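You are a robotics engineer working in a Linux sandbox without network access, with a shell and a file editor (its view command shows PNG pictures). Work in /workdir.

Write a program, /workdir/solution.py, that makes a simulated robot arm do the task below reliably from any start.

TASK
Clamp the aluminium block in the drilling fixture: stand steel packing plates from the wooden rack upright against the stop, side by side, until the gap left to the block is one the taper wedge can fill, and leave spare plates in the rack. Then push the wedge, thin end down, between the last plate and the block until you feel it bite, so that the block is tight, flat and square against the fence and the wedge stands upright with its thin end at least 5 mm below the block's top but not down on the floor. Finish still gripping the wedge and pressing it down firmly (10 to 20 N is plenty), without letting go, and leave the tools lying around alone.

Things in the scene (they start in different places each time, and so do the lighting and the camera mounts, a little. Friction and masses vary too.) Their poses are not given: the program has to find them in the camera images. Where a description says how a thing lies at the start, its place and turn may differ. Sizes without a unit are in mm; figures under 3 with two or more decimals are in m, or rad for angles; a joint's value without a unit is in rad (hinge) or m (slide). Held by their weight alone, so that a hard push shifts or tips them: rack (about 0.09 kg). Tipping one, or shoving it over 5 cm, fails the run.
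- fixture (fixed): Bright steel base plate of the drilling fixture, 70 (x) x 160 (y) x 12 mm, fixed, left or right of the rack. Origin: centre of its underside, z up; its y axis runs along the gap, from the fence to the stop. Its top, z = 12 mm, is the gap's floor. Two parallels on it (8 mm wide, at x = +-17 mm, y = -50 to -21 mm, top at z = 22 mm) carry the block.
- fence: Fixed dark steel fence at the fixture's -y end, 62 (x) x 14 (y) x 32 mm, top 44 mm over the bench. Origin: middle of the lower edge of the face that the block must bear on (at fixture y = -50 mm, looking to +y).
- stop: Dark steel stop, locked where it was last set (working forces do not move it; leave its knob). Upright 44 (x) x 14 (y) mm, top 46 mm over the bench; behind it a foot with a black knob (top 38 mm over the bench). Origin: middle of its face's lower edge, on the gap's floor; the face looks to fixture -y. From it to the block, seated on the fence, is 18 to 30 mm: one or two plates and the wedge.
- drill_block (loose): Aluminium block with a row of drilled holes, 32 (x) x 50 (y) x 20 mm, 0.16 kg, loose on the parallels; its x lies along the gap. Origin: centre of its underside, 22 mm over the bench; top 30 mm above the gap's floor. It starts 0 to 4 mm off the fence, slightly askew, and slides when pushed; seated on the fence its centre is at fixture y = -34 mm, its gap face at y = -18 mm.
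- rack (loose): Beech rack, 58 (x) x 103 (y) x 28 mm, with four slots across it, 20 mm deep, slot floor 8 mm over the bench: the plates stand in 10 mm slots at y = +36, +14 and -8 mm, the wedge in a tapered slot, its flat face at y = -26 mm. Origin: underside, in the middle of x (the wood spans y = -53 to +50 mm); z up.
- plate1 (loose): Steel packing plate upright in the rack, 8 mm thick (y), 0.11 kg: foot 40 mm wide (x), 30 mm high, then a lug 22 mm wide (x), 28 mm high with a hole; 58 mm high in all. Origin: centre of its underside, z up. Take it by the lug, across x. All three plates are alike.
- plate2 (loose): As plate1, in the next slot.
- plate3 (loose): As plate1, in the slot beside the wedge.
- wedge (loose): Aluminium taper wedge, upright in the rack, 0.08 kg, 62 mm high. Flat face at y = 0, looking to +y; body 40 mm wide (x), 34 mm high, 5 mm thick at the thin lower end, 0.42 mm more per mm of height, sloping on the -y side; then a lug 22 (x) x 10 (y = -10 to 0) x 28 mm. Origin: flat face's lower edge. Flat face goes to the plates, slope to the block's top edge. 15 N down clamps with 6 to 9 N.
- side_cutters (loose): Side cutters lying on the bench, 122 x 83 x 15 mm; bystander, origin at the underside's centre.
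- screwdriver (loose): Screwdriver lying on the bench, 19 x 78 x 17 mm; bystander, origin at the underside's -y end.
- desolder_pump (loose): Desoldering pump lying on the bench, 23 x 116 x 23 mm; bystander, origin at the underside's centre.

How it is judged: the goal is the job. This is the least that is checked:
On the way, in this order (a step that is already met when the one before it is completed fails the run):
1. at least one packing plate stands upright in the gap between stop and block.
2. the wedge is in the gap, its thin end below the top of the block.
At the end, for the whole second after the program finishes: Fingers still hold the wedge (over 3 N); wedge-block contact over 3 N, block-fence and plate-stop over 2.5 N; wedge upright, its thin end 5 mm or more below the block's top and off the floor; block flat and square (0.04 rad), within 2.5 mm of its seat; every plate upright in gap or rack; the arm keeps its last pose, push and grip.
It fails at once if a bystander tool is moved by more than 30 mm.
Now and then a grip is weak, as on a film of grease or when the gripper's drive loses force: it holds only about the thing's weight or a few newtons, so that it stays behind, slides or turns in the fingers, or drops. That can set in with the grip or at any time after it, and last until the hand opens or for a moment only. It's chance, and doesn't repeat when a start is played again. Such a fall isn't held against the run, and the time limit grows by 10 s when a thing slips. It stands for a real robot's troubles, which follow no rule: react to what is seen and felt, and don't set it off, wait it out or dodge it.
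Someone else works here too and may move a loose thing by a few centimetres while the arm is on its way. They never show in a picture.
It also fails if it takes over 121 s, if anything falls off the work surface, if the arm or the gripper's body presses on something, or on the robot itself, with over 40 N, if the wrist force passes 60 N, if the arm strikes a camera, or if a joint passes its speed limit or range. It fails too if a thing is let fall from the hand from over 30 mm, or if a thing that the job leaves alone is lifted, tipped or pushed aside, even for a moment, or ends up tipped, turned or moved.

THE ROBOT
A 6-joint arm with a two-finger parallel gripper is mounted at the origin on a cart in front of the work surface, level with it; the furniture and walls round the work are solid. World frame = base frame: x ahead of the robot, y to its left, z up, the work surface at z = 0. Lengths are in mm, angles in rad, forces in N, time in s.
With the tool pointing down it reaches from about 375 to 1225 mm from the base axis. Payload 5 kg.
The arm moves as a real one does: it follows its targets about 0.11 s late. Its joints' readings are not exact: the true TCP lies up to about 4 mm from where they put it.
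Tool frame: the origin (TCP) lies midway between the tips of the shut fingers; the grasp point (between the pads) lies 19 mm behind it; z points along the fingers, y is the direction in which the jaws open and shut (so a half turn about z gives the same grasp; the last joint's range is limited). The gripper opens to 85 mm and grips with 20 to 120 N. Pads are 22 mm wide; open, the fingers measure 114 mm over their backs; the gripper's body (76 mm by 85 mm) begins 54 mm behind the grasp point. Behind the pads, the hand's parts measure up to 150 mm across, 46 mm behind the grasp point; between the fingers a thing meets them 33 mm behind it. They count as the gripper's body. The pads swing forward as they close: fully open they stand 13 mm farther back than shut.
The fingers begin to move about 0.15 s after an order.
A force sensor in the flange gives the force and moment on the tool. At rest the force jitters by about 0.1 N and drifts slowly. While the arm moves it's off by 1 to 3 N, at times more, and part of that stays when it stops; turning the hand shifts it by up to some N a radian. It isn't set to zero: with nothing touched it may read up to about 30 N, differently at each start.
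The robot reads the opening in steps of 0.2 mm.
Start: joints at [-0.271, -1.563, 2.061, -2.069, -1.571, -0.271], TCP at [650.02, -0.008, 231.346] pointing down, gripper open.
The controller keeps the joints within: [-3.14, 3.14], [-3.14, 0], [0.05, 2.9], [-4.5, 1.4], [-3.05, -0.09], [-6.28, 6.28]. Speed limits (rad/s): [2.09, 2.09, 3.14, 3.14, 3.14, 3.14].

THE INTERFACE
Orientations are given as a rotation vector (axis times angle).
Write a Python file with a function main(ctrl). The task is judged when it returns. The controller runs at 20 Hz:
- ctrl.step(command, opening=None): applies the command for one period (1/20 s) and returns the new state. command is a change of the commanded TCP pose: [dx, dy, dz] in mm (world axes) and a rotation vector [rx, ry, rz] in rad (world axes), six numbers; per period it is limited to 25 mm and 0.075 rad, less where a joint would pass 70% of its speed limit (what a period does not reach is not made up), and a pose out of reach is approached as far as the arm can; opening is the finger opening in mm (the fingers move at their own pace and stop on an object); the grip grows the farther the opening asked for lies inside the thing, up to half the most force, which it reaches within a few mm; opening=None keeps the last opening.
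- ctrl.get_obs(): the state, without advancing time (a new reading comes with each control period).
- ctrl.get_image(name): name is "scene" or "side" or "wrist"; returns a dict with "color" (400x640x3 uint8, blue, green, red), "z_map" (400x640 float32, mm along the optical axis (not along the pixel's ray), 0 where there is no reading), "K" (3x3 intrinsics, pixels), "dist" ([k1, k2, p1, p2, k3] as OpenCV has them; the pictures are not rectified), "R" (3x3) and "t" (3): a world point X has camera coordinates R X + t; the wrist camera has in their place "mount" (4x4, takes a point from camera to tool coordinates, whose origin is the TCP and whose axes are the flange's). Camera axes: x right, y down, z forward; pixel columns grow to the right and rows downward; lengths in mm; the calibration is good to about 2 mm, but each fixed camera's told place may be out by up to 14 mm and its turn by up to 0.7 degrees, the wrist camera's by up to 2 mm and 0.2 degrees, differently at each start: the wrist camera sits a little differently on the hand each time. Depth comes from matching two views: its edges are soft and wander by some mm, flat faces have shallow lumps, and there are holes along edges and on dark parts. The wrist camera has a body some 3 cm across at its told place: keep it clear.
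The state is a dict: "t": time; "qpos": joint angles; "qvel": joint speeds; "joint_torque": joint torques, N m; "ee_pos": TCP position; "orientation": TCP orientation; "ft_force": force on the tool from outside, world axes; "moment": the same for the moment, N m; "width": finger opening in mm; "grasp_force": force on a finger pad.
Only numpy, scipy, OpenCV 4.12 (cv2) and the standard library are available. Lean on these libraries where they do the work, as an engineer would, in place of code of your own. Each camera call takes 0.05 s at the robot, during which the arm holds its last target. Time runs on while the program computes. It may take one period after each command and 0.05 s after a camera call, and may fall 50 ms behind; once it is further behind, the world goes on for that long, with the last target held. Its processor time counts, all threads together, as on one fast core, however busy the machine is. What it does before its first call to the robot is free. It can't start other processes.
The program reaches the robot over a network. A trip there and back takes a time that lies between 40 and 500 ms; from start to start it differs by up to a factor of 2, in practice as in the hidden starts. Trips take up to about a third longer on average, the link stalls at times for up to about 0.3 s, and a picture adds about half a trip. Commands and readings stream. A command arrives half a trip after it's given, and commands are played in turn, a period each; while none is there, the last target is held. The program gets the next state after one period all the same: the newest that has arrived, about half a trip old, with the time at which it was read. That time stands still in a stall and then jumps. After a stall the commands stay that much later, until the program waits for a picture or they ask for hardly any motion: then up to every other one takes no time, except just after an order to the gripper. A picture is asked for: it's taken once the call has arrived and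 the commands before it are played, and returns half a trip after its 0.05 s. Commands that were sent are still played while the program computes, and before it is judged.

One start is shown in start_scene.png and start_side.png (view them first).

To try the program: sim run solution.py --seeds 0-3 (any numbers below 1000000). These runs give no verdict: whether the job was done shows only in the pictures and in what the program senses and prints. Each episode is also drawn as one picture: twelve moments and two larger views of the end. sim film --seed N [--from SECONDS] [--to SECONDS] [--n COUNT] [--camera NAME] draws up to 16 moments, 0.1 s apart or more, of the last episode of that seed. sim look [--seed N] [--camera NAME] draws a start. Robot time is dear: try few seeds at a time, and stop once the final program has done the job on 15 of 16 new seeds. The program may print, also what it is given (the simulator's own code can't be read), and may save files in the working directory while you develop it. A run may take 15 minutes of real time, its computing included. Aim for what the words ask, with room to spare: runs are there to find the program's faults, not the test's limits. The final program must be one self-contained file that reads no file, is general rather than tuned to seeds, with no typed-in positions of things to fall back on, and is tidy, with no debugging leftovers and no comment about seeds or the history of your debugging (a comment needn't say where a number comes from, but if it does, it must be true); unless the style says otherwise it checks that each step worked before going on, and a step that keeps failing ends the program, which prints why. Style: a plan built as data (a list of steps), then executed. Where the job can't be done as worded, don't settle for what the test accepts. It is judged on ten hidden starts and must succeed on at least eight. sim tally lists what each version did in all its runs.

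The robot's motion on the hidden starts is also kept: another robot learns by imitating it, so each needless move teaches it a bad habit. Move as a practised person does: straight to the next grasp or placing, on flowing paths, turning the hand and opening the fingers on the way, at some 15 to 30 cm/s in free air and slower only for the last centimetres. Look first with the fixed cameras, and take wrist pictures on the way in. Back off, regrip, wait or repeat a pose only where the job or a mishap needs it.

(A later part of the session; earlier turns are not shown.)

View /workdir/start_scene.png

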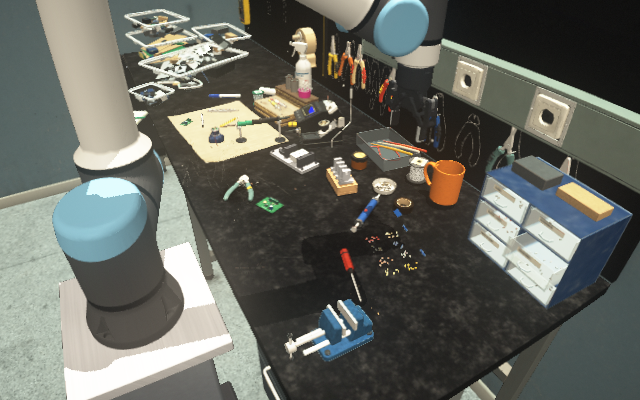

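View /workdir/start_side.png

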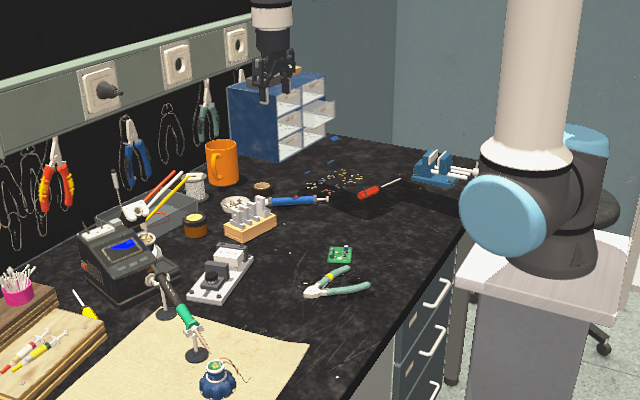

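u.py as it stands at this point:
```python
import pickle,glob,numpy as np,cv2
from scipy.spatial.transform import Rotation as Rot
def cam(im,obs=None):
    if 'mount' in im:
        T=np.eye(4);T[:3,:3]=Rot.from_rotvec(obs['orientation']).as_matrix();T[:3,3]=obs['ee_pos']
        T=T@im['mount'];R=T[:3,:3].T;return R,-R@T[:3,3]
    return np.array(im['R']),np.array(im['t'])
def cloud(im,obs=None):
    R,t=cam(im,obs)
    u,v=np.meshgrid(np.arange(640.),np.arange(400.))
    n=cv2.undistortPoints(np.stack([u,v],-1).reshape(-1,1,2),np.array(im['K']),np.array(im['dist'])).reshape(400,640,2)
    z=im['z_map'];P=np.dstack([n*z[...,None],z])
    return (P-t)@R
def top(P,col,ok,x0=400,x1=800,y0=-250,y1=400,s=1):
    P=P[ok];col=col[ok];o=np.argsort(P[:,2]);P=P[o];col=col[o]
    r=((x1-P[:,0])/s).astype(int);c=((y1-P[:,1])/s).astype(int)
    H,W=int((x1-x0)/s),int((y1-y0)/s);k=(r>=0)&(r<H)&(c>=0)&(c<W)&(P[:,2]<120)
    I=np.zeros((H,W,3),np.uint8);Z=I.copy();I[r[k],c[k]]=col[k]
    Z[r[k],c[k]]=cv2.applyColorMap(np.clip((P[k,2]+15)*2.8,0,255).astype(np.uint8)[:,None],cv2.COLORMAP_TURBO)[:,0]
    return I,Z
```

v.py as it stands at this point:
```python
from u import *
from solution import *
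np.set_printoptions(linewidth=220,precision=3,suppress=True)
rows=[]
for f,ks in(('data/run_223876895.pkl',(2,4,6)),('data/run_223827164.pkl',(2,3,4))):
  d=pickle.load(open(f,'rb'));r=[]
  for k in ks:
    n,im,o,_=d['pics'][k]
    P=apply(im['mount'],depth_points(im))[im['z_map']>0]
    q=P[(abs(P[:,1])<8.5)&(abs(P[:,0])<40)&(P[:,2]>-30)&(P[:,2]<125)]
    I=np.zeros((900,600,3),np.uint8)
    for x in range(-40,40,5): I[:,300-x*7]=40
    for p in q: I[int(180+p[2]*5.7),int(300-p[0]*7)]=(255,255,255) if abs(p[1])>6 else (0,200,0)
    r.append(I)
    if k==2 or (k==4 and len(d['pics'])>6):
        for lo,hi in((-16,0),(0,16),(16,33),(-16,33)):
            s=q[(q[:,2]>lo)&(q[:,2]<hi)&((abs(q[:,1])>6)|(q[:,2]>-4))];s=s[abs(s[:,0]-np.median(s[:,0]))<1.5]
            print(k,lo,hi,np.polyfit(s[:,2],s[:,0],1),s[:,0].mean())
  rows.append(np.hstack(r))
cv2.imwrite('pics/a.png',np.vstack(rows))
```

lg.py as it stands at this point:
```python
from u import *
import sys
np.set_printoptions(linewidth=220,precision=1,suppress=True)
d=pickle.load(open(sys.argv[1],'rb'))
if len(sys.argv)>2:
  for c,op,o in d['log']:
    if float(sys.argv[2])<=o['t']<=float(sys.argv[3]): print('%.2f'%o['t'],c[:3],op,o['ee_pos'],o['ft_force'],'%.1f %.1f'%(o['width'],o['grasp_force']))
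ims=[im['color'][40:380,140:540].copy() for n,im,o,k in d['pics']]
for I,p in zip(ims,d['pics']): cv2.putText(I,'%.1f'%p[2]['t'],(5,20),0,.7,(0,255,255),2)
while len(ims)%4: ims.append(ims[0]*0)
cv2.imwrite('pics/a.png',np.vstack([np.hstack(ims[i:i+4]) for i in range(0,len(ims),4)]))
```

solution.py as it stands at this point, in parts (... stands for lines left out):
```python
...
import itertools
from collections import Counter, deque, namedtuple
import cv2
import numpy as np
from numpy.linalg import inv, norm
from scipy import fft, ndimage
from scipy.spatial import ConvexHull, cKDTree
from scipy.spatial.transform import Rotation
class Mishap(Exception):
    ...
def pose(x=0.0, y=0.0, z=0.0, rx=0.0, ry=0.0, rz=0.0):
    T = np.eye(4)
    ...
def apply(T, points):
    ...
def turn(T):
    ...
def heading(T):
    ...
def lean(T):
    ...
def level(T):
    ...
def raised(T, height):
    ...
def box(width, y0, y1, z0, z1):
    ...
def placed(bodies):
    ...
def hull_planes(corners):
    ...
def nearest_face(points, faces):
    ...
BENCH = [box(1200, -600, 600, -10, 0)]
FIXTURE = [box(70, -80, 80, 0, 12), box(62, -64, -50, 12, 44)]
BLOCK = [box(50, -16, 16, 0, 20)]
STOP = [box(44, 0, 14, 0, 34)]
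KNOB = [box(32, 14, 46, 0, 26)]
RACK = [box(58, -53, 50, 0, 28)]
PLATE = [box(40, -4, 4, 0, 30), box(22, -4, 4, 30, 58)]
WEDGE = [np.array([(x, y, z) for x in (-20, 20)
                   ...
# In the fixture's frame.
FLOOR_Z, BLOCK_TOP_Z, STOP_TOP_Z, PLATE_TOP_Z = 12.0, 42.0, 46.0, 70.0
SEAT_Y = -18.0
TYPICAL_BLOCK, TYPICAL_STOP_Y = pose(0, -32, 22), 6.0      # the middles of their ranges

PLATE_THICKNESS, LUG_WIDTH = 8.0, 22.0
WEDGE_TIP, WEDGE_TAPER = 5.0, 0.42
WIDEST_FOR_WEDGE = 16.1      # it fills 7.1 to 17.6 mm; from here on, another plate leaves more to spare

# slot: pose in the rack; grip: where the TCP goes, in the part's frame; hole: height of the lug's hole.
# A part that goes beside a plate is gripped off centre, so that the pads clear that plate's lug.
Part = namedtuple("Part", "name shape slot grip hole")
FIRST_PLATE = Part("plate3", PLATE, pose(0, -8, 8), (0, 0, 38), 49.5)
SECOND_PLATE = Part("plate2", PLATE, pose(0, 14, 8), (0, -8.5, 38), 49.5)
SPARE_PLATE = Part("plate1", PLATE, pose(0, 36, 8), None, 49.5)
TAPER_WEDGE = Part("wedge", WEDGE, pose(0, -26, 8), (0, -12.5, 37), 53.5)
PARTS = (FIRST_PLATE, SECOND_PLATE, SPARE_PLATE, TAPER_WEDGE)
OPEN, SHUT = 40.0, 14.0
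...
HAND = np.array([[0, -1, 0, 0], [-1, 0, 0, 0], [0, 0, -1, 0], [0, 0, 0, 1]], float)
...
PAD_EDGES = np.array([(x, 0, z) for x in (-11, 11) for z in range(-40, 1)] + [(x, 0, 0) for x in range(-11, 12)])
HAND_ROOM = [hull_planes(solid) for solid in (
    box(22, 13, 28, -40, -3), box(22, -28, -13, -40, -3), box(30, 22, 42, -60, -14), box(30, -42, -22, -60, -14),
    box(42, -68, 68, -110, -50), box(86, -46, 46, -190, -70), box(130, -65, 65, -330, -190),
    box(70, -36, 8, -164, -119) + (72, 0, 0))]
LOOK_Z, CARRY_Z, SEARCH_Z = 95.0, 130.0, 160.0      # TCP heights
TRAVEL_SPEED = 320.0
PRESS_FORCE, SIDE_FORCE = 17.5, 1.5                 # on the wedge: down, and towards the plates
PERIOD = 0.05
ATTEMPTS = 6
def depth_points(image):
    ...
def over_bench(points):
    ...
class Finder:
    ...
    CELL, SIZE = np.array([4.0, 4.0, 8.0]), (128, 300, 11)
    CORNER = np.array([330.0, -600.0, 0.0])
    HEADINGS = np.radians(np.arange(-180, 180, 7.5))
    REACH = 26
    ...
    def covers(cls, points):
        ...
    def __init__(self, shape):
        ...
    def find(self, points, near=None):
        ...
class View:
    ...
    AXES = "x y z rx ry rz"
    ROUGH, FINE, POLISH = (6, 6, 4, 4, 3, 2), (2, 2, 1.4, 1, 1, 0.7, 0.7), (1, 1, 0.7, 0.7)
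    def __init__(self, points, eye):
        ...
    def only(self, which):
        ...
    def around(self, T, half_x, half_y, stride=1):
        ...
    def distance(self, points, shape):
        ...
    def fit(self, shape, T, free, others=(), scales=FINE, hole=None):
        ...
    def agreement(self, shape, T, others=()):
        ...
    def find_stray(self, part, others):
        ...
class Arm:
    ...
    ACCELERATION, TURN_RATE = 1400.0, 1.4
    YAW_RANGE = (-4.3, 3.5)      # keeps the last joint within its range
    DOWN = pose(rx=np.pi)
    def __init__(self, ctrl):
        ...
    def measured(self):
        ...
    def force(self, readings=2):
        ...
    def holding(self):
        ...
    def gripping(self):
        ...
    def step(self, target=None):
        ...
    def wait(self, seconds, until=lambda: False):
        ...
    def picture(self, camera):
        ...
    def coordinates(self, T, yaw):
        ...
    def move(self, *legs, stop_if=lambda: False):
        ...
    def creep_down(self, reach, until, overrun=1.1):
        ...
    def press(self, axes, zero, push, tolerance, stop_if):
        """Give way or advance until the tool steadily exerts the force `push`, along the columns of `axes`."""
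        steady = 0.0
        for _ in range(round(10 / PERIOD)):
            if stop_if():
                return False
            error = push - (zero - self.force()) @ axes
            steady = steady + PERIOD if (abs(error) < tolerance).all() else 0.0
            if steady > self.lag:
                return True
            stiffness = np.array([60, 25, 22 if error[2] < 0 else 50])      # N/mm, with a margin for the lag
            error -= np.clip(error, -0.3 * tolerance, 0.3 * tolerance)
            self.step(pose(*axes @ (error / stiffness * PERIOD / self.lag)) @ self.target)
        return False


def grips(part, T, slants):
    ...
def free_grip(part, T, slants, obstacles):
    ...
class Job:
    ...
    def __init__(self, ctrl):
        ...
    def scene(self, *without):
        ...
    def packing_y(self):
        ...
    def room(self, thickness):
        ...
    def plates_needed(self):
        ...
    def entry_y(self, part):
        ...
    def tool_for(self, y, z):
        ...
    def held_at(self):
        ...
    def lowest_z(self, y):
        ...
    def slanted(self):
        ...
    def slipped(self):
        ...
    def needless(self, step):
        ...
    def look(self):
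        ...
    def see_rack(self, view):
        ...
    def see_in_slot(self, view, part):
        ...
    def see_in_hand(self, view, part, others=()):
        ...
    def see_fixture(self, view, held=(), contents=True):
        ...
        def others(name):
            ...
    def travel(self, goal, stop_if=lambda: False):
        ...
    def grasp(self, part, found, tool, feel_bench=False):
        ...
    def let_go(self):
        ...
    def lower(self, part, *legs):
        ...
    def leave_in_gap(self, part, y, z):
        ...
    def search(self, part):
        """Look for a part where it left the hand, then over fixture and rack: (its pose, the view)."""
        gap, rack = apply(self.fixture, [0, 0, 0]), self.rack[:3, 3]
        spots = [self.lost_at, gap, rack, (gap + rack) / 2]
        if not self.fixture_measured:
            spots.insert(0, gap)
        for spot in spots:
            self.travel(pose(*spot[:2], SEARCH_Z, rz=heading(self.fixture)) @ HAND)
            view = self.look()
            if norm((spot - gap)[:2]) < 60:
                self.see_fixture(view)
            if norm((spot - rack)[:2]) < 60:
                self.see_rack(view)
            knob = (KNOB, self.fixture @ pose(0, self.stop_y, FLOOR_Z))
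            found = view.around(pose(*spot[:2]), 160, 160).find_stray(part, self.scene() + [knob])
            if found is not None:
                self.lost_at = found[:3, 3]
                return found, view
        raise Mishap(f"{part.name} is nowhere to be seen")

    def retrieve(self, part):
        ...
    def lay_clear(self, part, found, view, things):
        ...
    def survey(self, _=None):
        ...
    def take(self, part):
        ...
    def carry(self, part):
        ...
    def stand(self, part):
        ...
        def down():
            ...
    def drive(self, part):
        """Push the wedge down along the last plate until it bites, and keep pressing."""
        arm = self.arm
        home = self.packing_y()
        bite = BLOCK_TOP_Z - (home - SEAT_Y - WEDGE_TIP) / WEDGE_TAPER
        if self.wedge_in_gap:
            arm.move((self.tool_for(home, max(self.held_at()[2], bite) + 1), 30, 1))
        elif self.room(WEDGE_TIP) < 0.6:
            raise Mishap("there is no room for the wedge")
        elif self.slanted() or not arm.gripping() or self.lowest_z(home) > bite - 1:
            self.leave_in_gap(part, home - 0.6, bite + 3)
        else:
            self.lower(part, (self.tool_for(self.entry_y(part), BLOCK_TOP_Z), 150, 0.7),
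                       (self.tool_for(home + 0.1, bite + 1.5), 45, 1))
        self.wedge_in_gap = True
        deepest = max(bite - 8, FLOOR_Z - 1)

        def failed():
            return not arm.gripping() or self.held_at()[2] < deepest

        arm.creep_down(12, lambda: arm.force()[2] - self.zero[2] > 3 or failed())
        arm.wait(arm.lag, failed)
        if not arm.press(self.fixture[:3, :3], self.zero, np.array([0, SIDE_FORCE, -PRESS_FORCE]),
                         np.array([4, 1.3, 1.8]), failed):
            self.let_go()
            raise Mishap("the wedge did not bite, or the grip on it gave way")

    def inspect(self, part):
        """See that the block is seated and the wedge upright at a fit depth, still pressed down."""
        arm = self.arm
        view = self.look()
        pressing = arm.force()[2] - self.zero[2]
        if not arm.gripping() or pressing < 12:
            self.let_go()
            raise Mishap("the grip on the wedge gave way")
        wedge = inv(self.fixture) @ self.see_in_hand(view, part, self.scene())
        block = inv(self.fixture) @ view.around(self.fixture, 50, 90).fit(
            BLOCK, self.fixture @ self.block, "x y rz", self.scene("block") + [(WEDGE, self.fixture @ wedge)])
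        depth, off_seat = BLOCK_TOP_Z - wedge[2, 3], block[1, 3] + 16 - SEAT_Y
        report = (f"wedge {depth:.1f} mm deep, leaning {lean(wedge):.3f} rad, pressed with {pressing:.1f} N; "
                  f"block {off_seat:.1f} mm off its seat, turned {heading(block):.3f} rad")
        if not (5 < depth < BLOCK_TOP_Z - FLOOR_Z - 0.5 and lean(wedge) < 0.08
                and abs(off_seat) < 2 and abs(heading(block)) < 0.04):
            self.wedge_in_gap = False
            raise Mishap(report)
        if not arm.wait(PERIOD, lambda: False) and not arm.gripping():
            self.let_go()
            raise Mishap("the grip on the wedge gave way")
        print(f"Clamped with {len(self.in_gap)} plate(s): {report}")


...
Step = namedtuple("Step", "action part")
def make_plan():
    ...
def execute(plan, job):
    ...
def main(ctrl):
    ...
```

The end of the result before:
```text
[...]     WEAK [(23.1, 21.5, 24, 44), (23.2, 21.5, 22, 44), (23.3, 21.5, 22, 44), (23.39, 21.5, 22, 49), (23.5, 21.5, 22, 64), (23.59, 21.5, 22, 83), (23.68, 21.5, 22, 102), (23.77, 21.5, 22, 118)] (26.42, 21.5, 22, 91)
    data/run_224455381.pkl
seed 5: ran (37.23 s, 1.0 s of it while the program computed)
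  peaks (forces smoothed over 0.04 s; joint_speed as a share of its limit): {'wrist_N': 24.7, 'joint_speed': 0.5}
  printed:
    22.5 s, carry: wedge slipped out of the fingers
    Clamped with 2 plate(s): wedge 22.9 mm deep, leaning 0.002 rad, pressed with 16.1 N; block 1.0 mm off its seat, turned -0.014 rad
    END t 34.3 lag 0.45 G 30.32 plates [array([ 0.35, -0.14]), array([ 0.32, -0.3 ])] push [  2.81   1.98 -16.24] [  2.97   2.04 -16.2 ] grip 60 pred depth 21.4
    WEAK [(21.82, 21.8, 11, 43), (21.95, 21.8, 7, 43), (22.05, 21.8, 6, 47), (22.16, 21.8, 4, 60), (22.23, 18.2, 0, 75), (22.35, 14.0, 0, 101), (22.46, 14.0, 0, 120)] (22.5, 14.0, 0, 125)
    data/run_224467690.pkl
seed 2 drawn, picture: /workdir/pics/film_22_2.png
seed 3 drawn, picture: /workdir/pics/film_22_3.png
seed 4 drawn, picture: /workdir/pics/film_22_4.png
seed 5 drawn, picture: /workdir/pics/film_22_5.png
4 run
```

```bash
cd /workdir; cat > v.py <<'E'
from u import *
from solution import *
r=[];r2=[]
for f in('224457087','224442956','224467690','224455381'):
    d=pickle.load(open('data/run_%s.pkl'%f,'rb'));n,im,o,_=d['pics'][-1]
    Z=cloud(im,o)[...,2]
    r.append(im['color'][100:340,240:460]);r2.append(cv2.applyColorMap(np.clip(Z*3.2,0,255).astype(np.uint8),cv2.COLORMAP_TURBO)[100:340,240:460])
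cv2.imwrite('pics/a.png',cv2.resize(np.vstack([np.hstack(r),np.hstack(r2)]),None,fx=2,fy=2))
E
python3 v.py; python3 lg.py data/run_224457087.pkl 27 35 | awk 'NR%3==0'; python3 v.py
```

View /workdir/pics/a.png

```text
27.16 [ 0.   0.1 -1.1] 14.0 [481.9  80.3 129.9] [ -3.   -5.6 -18.6] 20.6 58.6
27.33 [ 0.  -0.  -6.2] 14.0 [481.9  80.3 129.9] [ -3.1  -5.8 -18.6] 20.6 58.6
27.48 [ 0. -0. -7.] 14.0 [481.9  80.3 129.9] [ -3.   -5.8 -18.7] 20.6 58.6
27.62 [ 0.   0.1 -3.1] 14.0 [482.   80.8 129.6] [ -2.8  -5.5 -18.1] 20.6 58.6
27.78 [ 0.1  0.4 -2.2] 14.0 [482.3  80.9 120.8] [ -2.2  -5.6 -17. ] 20.6 58.6
27.93 [ 0.   0.1 -0.5] 14.0 [482.2  80.9 101.3] [ -3.2  -4.8 -19.1] 20.6 58.6
28.08 [ 0.   0.  -0.1] 14.0 [481.9  81.   84.5] [ -2.9  -4.8 -18.6] 20.6 58.6
28.22 [ 0.   0.  -0.1] 14.0 [482.1  81.6  76.8] [ -2.6  -5.8 -18.1] 20.6 58.6
28.36 [ 0.   0.  -0.1] 14.0 [482.3  82.3  71.7] [ -3.   -7.1 -17.7] 20.6 58.6
28.53 [ 0.   0.  -0.1] 14.0 [482.4  82.5  70.1] [ -3.1  -8.2 -17.5] 20.6 58.7
28.68 [ 0.   0.  -0.1] 14.0 [482.4  82.4  69.8] [ -2.8  -8.5 -17.5] 20.6 58.7
28.81 [ 0.   0.  -0.1] 14.0 [482.4  82.4  69.6] [ -2.6  -8.5 -17. ] 20.6 58.7
28.98 [ 0.   0.  -0.1] 14.0 [482.4  82.4  69.2] [ -2.9  -8.1 -17.1] 20.6 58.7
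29.12 [ 0.   0.  -0.1] 14.0 [482.4  82.4  69. ] [ -3.   -8.5 -17.4] 20.6 58.7
29.27 [ 0.   0.  -0.1] 14.0 [482.4  82.4  68.7] [ -3.2  -8.7 -17.2] 20.6 58.7
29.43 [ 0.   0.  -0.1] 14.0 [482.4  82.4  68.3] [ -3.5  -8.3 -17.2] 20.6 58.7
29.58 [ 0.   0.  -0.1] 14.0 [482.4  82.4  68.1] [ -3.6  -8.2 -16.9] 20.6 58.7
29.73 [ 0.   0.  -0.1] 14.0 [482.5  82.4  67.8] [ -3.7  -8.2 -16.3] 20.6 58.7
29.87 [ 0.   0.  -0.1] 14.0 [482.5  82.4  67.5] [ -4.1  -8.2 -15.3] 20.6 58.9
30.03 [0. 0. 0.] 14.0 [482.6  82.4  67.3] [ -4.6  -7.9 -13.3] 20.6 59.1
30.18 [0. 0. 0.] 14.0 [482.7  82.4  67.1] [ -4.9  -7.2 -11.3] 20.6 59.3
30.32 [0. 0. 0.] 14.0 [482.8  82.4  66.9] [-5.4 -7.1 -9.2] 20.6 59.6
30.47 [0. 0. 0.] 14.0 [482.8  82.4  66.7] [-6.2 -7.  -7. ] 20.6 59.8
30.60 [-0. -0. -0.] 14.0 [482.8  82.4  66.7] [-6.  -6.9 -7.5] 20.6 59.8
30.77 [-0. -0. -0.] 14.0 [482.8  82.4  66.7] [-6.2 -7.  -7.4] 20.6 59.8
30.93 [-0. -0. -0.] 14.0 [482.8  82.4  66.7] [-6.1 -7.  -7.4] 20.6 59.8
31.07 [-0. -0. -0.] 14.0 [482.9  82.4  66.7] [-6.  -6.9 -7.4] 20.6 59.8
31.22 [-0. -0. -0.] 14.0 [482.9  82.4  66.7] [-6.5 -6.9 -6.2] 20.6 59.9
31.38 [-0. -0. -0.] 14.0 [482.9  82.4  66.6] [-6.5 -6.9 -5.2] 20.6 60.1
31.51 [-0. -0. -0.] 14.0 [482.9  82.4  66.6] [-6.7 -6.6 -4.4] 20.6 60.2
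31.68 [-0. -0. -0.] 14.0 [483.   82.4  66.5] [-6.4 -6.6 -4.6] 20.6 60.1
31.83 [-0. -0. -0.] 14.0 [483.   82.4  66.5] [-6.4 -6.7 -4.2] 20.6 60.2
31.98 [-0.  0. -0.] 14.0 [483.   82.4  66.4] [-7.2 -6.2 -2.8] 20.6 60.4
32.13 [-0.  0. -0.] 14.0 [483.   82.4  66.4] [-6.9 -6.4 -3.1] 20.6 60.3
32.26 [-0.  0. -0.] 14.0 [483.   82.4  66.4] [-7.2 -6.2 -2.3] 20.6 60.4
32.43 [-0.  0. -0.] 14.0 [483.   82.4  66.4] [-7.  -6.3 -2.9] 20.6 60.4
32.58 [-0.  0. -0.] 14.0 [483.   82.4  66.4] [-7.3 -6.5 -2.2] 20.6 60.4
32.73 [-0. -0. -0.] 14.0 [483.   82.4  66.3] [-7.4 -6.4 -1.6] 20.6 60.5
32.88 [-0.  0. -0.] 14.0 [483.   82.4  66.3] [-7.5 -6.6 -1.5] 20.6 60.5
33.02 [-0.  0. -0.] 14.0 [483.   82.4  66.3] [-7.4 -6.4 -1.5] 20.6 60.5
33.16 [-0. -0. -0.] 14.0 [483.   82.4  66.3] [-7.4 -6.5 -1.2] 20.6 60.5
33.32 [-0. -0. -0.] 14.0 [483.   82.3  66.3] [-7.4 -6.2 -1.4] 20.6 60.6
33.48 [-0. -0. -0.] 14.0 [483.   82.3  66.3] [-7.1 -6.4 -1.4] 20.6 60.5
33.63 [-0.  0. -0.] 14.0 [483.   82.3  66.3] [-7.1 -6.4 -1.4] 20.6 60.5
33.77 [-0. -0. -0.] 14.0 [483.   82.3  66.3] [-6.5 -6.5 -1.6] 20.6 60.5
33.93 [-0.  0. -0.] 14.0 [483.   82.3  66.3] [-6.3 -6.6 -2.2] 20.6 60.5
34.08 [0. 0. 0.] 14.0 [483.   82.3  66.3] [-6.2 -6.5 -2.3] 20.6 60.5
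34.97 [0. 0. 0.] 14.0 [483.   82.3  66.3] [-6.1 -6.4 -2.4] 20.6 60.5
```

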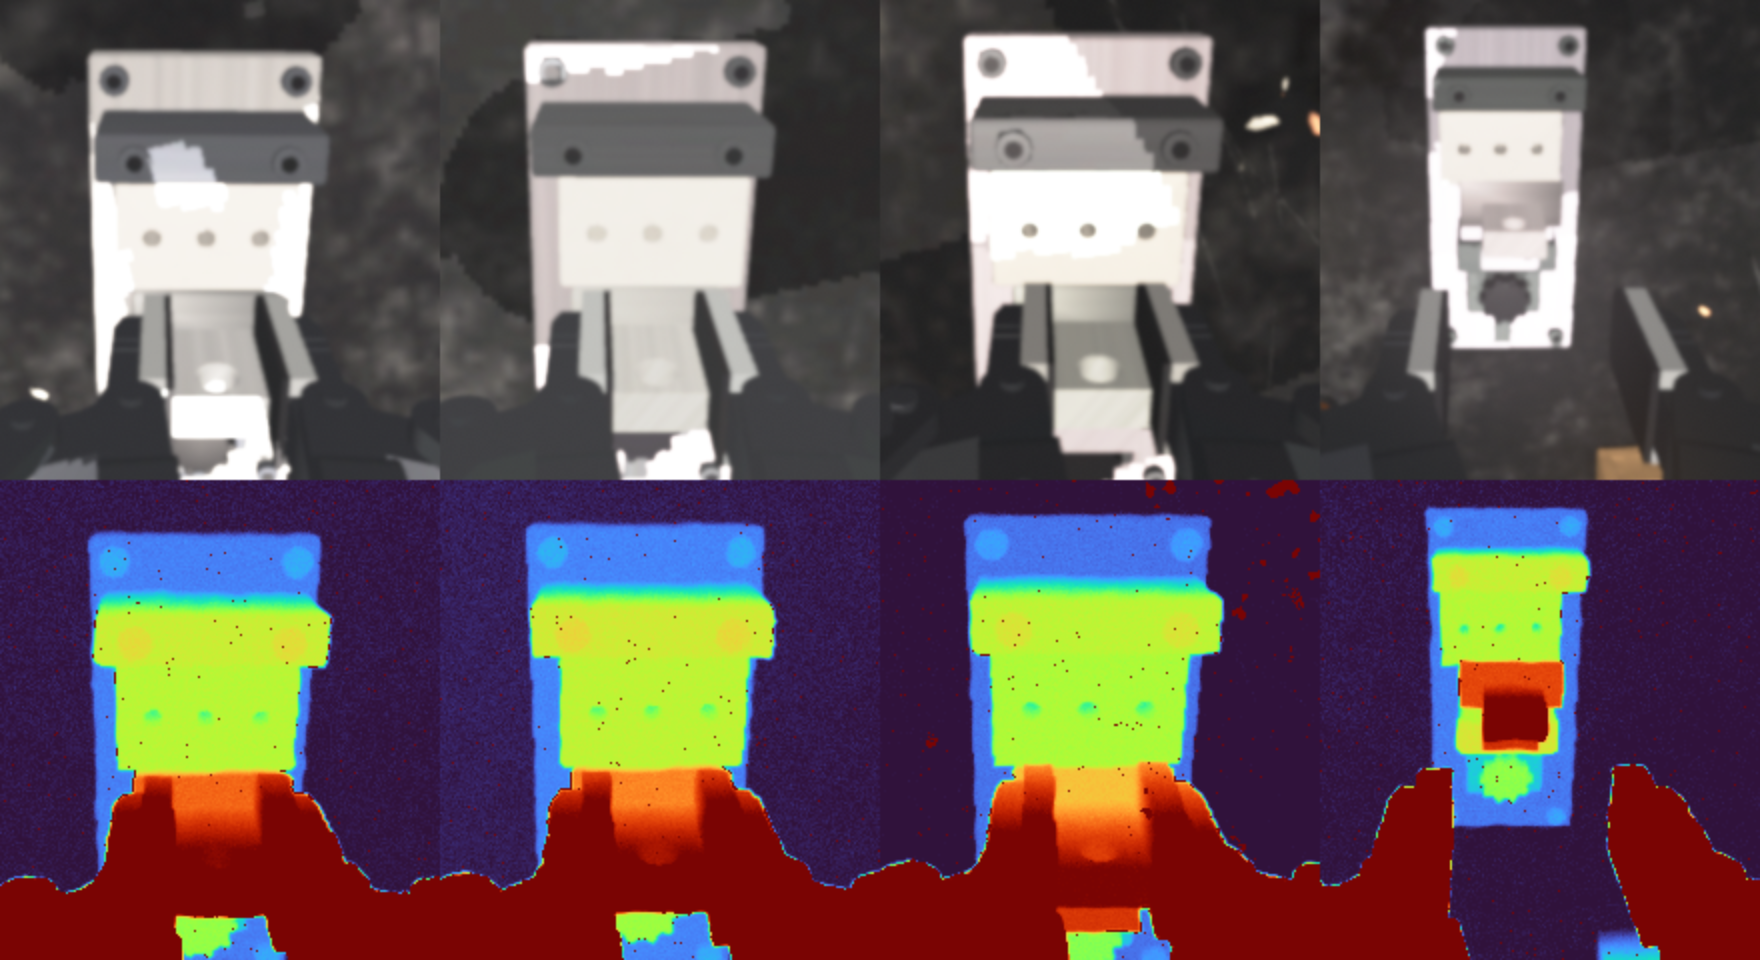

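```bash
cd /workdir; python3 - <<'E'
s=open('solution.py').read()
def rep(a,b):
    global s
    assert s.count(a)==1,a
    s=s.replace(a,b)
rep('''            if norm((spot - gap)[:2]) < 60:
                self.see_fixture(view)
''','''            over_fixture = norm((spot - gap)[:2]) < 60
            if over_fixture:
                self.see_fixture(view, contents=not self.fixture_measured)
''')
rep('''                self.lost_at = found[:3, 3]
''','''                self.lost_at = found[:3, 3]
                if over_fixture:
                    self.see_fixture(view, [(part.shape, found)])
''')
rep('''            BLOCK, self.fixture @ self.block, "x y rz", self.scene("block") + [(WEDGE, self.fixture @ wedge)])
        depth, off_seat = BLOCK_TOP_Z - wedge[2, 3], block[1, 3] + 16 - SEAT_Y
''','''            BLOCK, self.fixture @ pose(self.block[0, 3], SEAT_Y - 16, 22), "x rz",
            self.scene("block") + [(WEDGE, self.fixture @ wedge)])
        depth = BLOCK_TOP_Z - wedge[2, 3]
        off_seat = apply(wedge, [0, -WEDGE_TIP - WEDGE_TAPER * depth, depth])[1] - SEAT_Y      # the wedge hides that edge
''')
rep("(self.tool_for(home + 0.1, bite + 1.5), 45, 1))","(self.tool_for(home + 0.2, bite), 45, 1))")
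rep("> 3 or failed())","> 3 or failed(), overrun=1.4)")
rep("np.array([4, 1.3, 1.8])","np.array([6, 1.5, 1.7])")
rep("np.array([60, 25, 22 if","np.array([45, 22, 22 if")
rep("17.5, 1.5 ","18.0, 1.5 ")
rep("WIDEST_FOR_WEDGE = 16.1","WIDEST_FOR_WEDGE = 16.0")
rep("if not arm.wait(PERIOD, lambda: False) and not arm.gripping():","arm.step()\n        if not arm.gripping():")
open('solution.py','w').write(s)
E
cat > drop.txt <<'E'
import random
class Drop:
    def __init__(s,nth,steps): s.nth=nth;s.steps=steps;s.n=0;s.k=0;s.prev=None
    def __call__(s,r,op):
        if op==SHUT and s.prev!=SHUT: s.n+=1;s.k=0
        s.prev=op
        if op==SHUT and (s.k or (r.log and r.log[-1][2]['grasp_force']>30)): s.k+=1
        if s.n==s.nth and op==SHUT and s.steps<=s.k<s.steps+5:
            if s.k==s.steps: print('  DROP',s.nth,s.steps,r.log[-1][2]['t'])
            return 23.5
        return op
E
./mkdev.sh "$(cat drop.txt)
HOOK.append(Drop(random.SystemRandom().choice([1,2]),random.SystemRandom().randint(14,42)))"; sim run dev.py --seeds 6-11
```

```text
seed 6: stopped at 25.03 s: the arm or the gripper's body pressed on something with over 40 N (gripper body/arm wrist3 on plug_c1) (25.03 s, 1.82 s of it while the program computed)
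  peaks (forces smoothed over 0.04 s; joint_speed as a share of its limit): {'wrist_N': 24.72, 'joint_speed': 0.58}
  printed:
      DROP 2 15 15.3083
    16.4 s, carry: wedge slipped out of the fingers
       stray None
       stray None
       stray (array([167.46, 372.13, 124.94]), 'x', array([0.13, 0.99, 0.03]), 'z', array([ 0.76, -0.12,  0.64]))
seed 7: ran (97.99 s, 6.24 s of it while the program computed)
  peaks (forces smoothed over 0.04 s; joint_speed as a share of its limit): {'wrist_N': 27.17, 'joint_speed': 0.49}
  printed:
    9.5 s, stand: plate3 was not felt to stand
       stray (array([ 0.02,  1.38, 11.95]), 'x', array([ 1.  , -0.01,  0.  ]), 'z', array([-0.  , -0.01,  1.  ]))
      DROP 2 24 17.1833
    18.6 s, carry: plate2 slipped out of the fingers
       stray (array([91.99,  8.34,  3.89]), 'x', array([ 1.  , -0.  , -0.01]), 'z', array([ 0.  ,  1.  , -0.01]))
    19.8 s, take: plate3 does not stand upright in the gap
       stray (array([92.21,  8.34,  3.91]), 'x', array([1.  , 0.  , 0.01]), 'z', array([-0.,  1.,  0.]))
    38.7 s, take: plate2 was laid where the hand has room
       stray (array([97.97,  0.21,  3.81]), 'x', array([-1., -0.,  0.]), 'z', array([ 0., -1., -0.]))
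    57.2 s, carry: plate2 slipped out of the fingers
       stray (array([98.11, -0.3 ,  3.85]), 'x', array([-1.,  0., -0.]), 'z', array([-0., -1., -0.]))
    75.9 s, carry: plate2 slipped out of the fingers
       stray (array([97.99, -0.9 ,  3.84]), 'x', array([-1.,  0., -0.]), 'z', array([-0., -1., -0.]))
    95.0 s, carry: plate2 slipped out of the fingers
    Giving up, as this keeps failing: plate2 slipped out of the fingers
    END t 95.0 lag 0.64 G 24.39 plates [array([ 0.09, -0.96])] push [ 1.15  0.19 -2.55] [ 0.53 -0.61  1.98] grip 59 pred depth 24.2
    WEAK [(6.42, 21.1, 34, 130), (6.53, 21.1, 30, 130), (6.62, 21.1, 29, 130), (6.72, 21.1, 29, 130), (6.83, 21.1, 29, 130), (6.91, 21.1, 29, 130), (6.99, 21.1, 29, 130), (7.12, 21.1, 29, 130)] (17.89, 23.5, 0, 130)
    data/run_224644266.pkl
seed 8: ran (22.77 s, 0.82 s of it while the program computed)
  peaks (forces smoothed over 0.04 s; joint_speed as a share of its limit): {'wrist_N': 5.3, 'joint_speed': 0.58}
  printed:
      DROP 2 27 14.375
    15.4 s, carry: plate2 slipped out of the fingers
    16.4 s, take: the fixture cannot be made out
    17.3 s, take: the fixture cannot be made out
    18.2 s, take: the fixture cannot be made out
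    19.0 s, take: the fixture cannot be made out
    19.8 s, take: the fixture cannot be made out
    Giving up, as this keeps failing: the fixture cannot be made out
    END t 19.8 lag 0.41 G 24.16 plates [array([0., 0.])] push [1.25 0.81 1.39] [1.29 0.86 1.54] grip 0 pred depth 26.6
    WEAK [(14.82, 22.9, 0, 130), (14.92, 23.5, 0, 130)] (14.98, 23.5, 0, 130)
    data/run_224554918.pkl
seed 9: ran (50.58 s, 5.0 s of it while the program computed)
  peaks (forces smoothed over 0.04 s; joint_speed as a share of its limit): {'wrist_N': 12.31, 'joint_speed': 0.48}
  printed:
      DROP 1 42 6.7583
    8.2 s, carry: plate3 slipped out of the fingers
       stray (array([  6.37, 172.24,  -0.45]), 'x', array([-0.1 ,  0.99,  0.03]), 'z', array([-1. , -0.1, -0. ]))
    16.7 s, take: no firm grip on plate3
       stray None
       stray None
       stray None
       stray None
    27.0 s, take: plate3 is nowhere to be seen
       stray None
       stray None
       stray None
       stray None
    36.2 s, take: plate3 is nowhere to be seen
       stray None
       stray None
       stray None
       stray (array([-107.57, -106.72,   -1.09]), 'x', array([-0.96, -0.28, -0.  ]), 'z', array([ 0.28, -0.96, -0.01]))
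    45.5 s, take: plate3 lies where the fingers cannot get at it
       stray (array([ -97.73, -161.8 ,   -1.1 ]), 'x', array([0.99, 0.11, 0.  ]), 'z', array([-0.11,  0.99,  0.  ]))
    47.3 s, take: plate3 lies where the fingers cannot get at it
    Giving up, as this keeps failing: plate3 lies where the fingers cannot get at it
    END t 47.3 lag 0.45 G 24.12 plates [] push [1.21 1.58 0.66] [1.2  1.57 0.71] grip 0 pred depth 45.5
    WEAK [(7.54, 23.5, 0, 130), (7.67, 23.5, 0, 130), (15.93, 14.0, 1, 11), (16.05, 14.0, 1, 11), (16.16, 14.0, 1, 11), (16.26, 14.0, 1, 11), (16.36, 14.0, 1, 11), (16.45, 14.0, 1, 11)] (16.45, 14.0, 1, 11)
    data/run_224590305.pkl
seed 10: ran (78.33 s, 4.32 s of it while the program computed)
  peaks (forces smoothed over 0.04 s; joint_speed as a share of its limit): {'wrist_N': 55.43, 'joint_speed': 0.48}
  printed:
      DROP 2 27 15.2583
    16.5 s, carry: plate2 slipped out of the fingers
       stray (array([-114.35,    8.99,    4.06]), 'x', array([-0.9 , -0.44, -0.  ]), 'z', array([ 0.44, -0.9 , -0.  ]))
    17.7 s, take: plate3 does not stand upright in the gap
       stray (array([-115.13,    9.19,    4.7 ]), 'x', array([-0.9 , -0.44, -0.  ]), 'z', array([ 0.44, -0.9 , -0.  ]))
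    38.1 s, take: plate2 was laid where the hand has room
       stray (array([-114.72,  -20.6 ,    4.75]), 'x', array([ 1.  ,  0.01, -0.  ]), 'z', array([-0.01,  1.  , -0.  ]))
    49.1 s, carry: plate2 slipped out of the fingers
       stray (array([-115.95,   39.62,    4.71]), 'x', array([0.66, 0.76, 0.01]), 'z', array([-0.76,  0.66,  0.  ]))
    70.7 s, carry: plate2 does not stand upright in the gap
    71.6 s, carry: plate2 does not stand upright in the gap
    72.6 s, carry: plate2 does not stand upright in the gap
    73.5 s, carry: plate2 does not stand upright in the gap
    74.4 s, carry: plate2 does not stand upright in the gap
    75.3 s, carry: plate2 does not stand upright in the gap
    Giving up, as this keeps failing: plate2 does not stand upright in the gap
    END t 75.3 lag 0.46 G 29.82 plates [array([0., 0.]), array([0., 0.])] push [-0.41 -0.5   1.83] [-0.21 -0.67  2.06] grip 59 pred depth 21.0
    WEAK [(14.37, 21.1, 30, 46), (14.46, 21.1, 29, 48), (14.56, 21.1, 29, 56), (14.64, 21.1, 29, 70), (14.75, 21.1, 29, 94), (14.87, 21.1, 29, 117), (14.95, 21.1, 29, 126), (15.06, 21.1, 29, 130)] (49.12, 14.0, 0, 97)
    data/run_224677359.pkl
seed 11: ran (22.81 s, 3.81 s of it while the program computed)
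  peaks (forces smoothed over 0.04 s; joint_speed as a share of its limit): {'wrist_N': 5.3, 'joint_speed': 0.59}
  printed:
      DROP 1 32 6.875
    7.9 s, carry: plate3 slipped out of the fingers
       stray (array([183.74, -85.62,  20.  ]), 'x', array([-0.01,  0.  ,  1.  ]), 'z', array([-0.47,  0.88, -0.  ]))
    9.0 s, take: plate3 lies where the fingers cannot get at it
       stray None
       stray (array([184.01, -85.23,  19.6 ]), 'x', array([-0.  , -0.01,  1.  ]), 'z', array([-0.47,  0.88,  0.01]))
    14.0 s, take: plate3 lies where the fingers cannot get at it
       stray (array([183.72, -85.45,  19.49]), 'x', array([-0.01, -0.02,  1.  ]), 'z', array([-0.46,  0.89,  0.01]))
    16.4 s, take: plate3 lies where the fingers cannot get at it
       stray (array([183.77, -85.47,  19.69]), 'x', array([-0., -0.,  1.]), 'z', array([-0.46,  0.89,  0.  ]))
    17.8 s, take: plate3 lies where the fingers cannot get at it
       stray (array([183.81, -85.19,  19.63]), 'x', array([-0.01, -0.01,  1.  ]), 'z', array([-0.46,  0.89,  0.  ]))
    19.3 s, take: plate3 lies where the fingers cannot get at it
    Giving up, as this keeps failing: plate3 lies where the fingers cannot get at it
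    END t 19.3 lag 0.47 G 26.09 plates [] push [-0.97 -0.33  0.97] [-0.79 -0.4   0.99] grip 0 pred depth 50.2
    WEAK [(7.22, 21.5, 18, 130), (7.33, 21.5, 17, 130)] (7.38, 23.1, 0, 130)
    data/run_224592143.pkl
seed 6 drawn, picture: /workdir/pics/film_28_6.png
seed 7 drawn, picture: /workdir/pics/film_28_7.png
seed 8 drawn, picture: /workdir/pics/film_28_8.png
seed 9 drawn, picture: /workdir/pics/film_28_9.png
seed 10 drawn, picture: /workdir/pics/film_28_10.png
seed 11 drawn, picture: /workdir/pics/film_28_11.png
6 run
```

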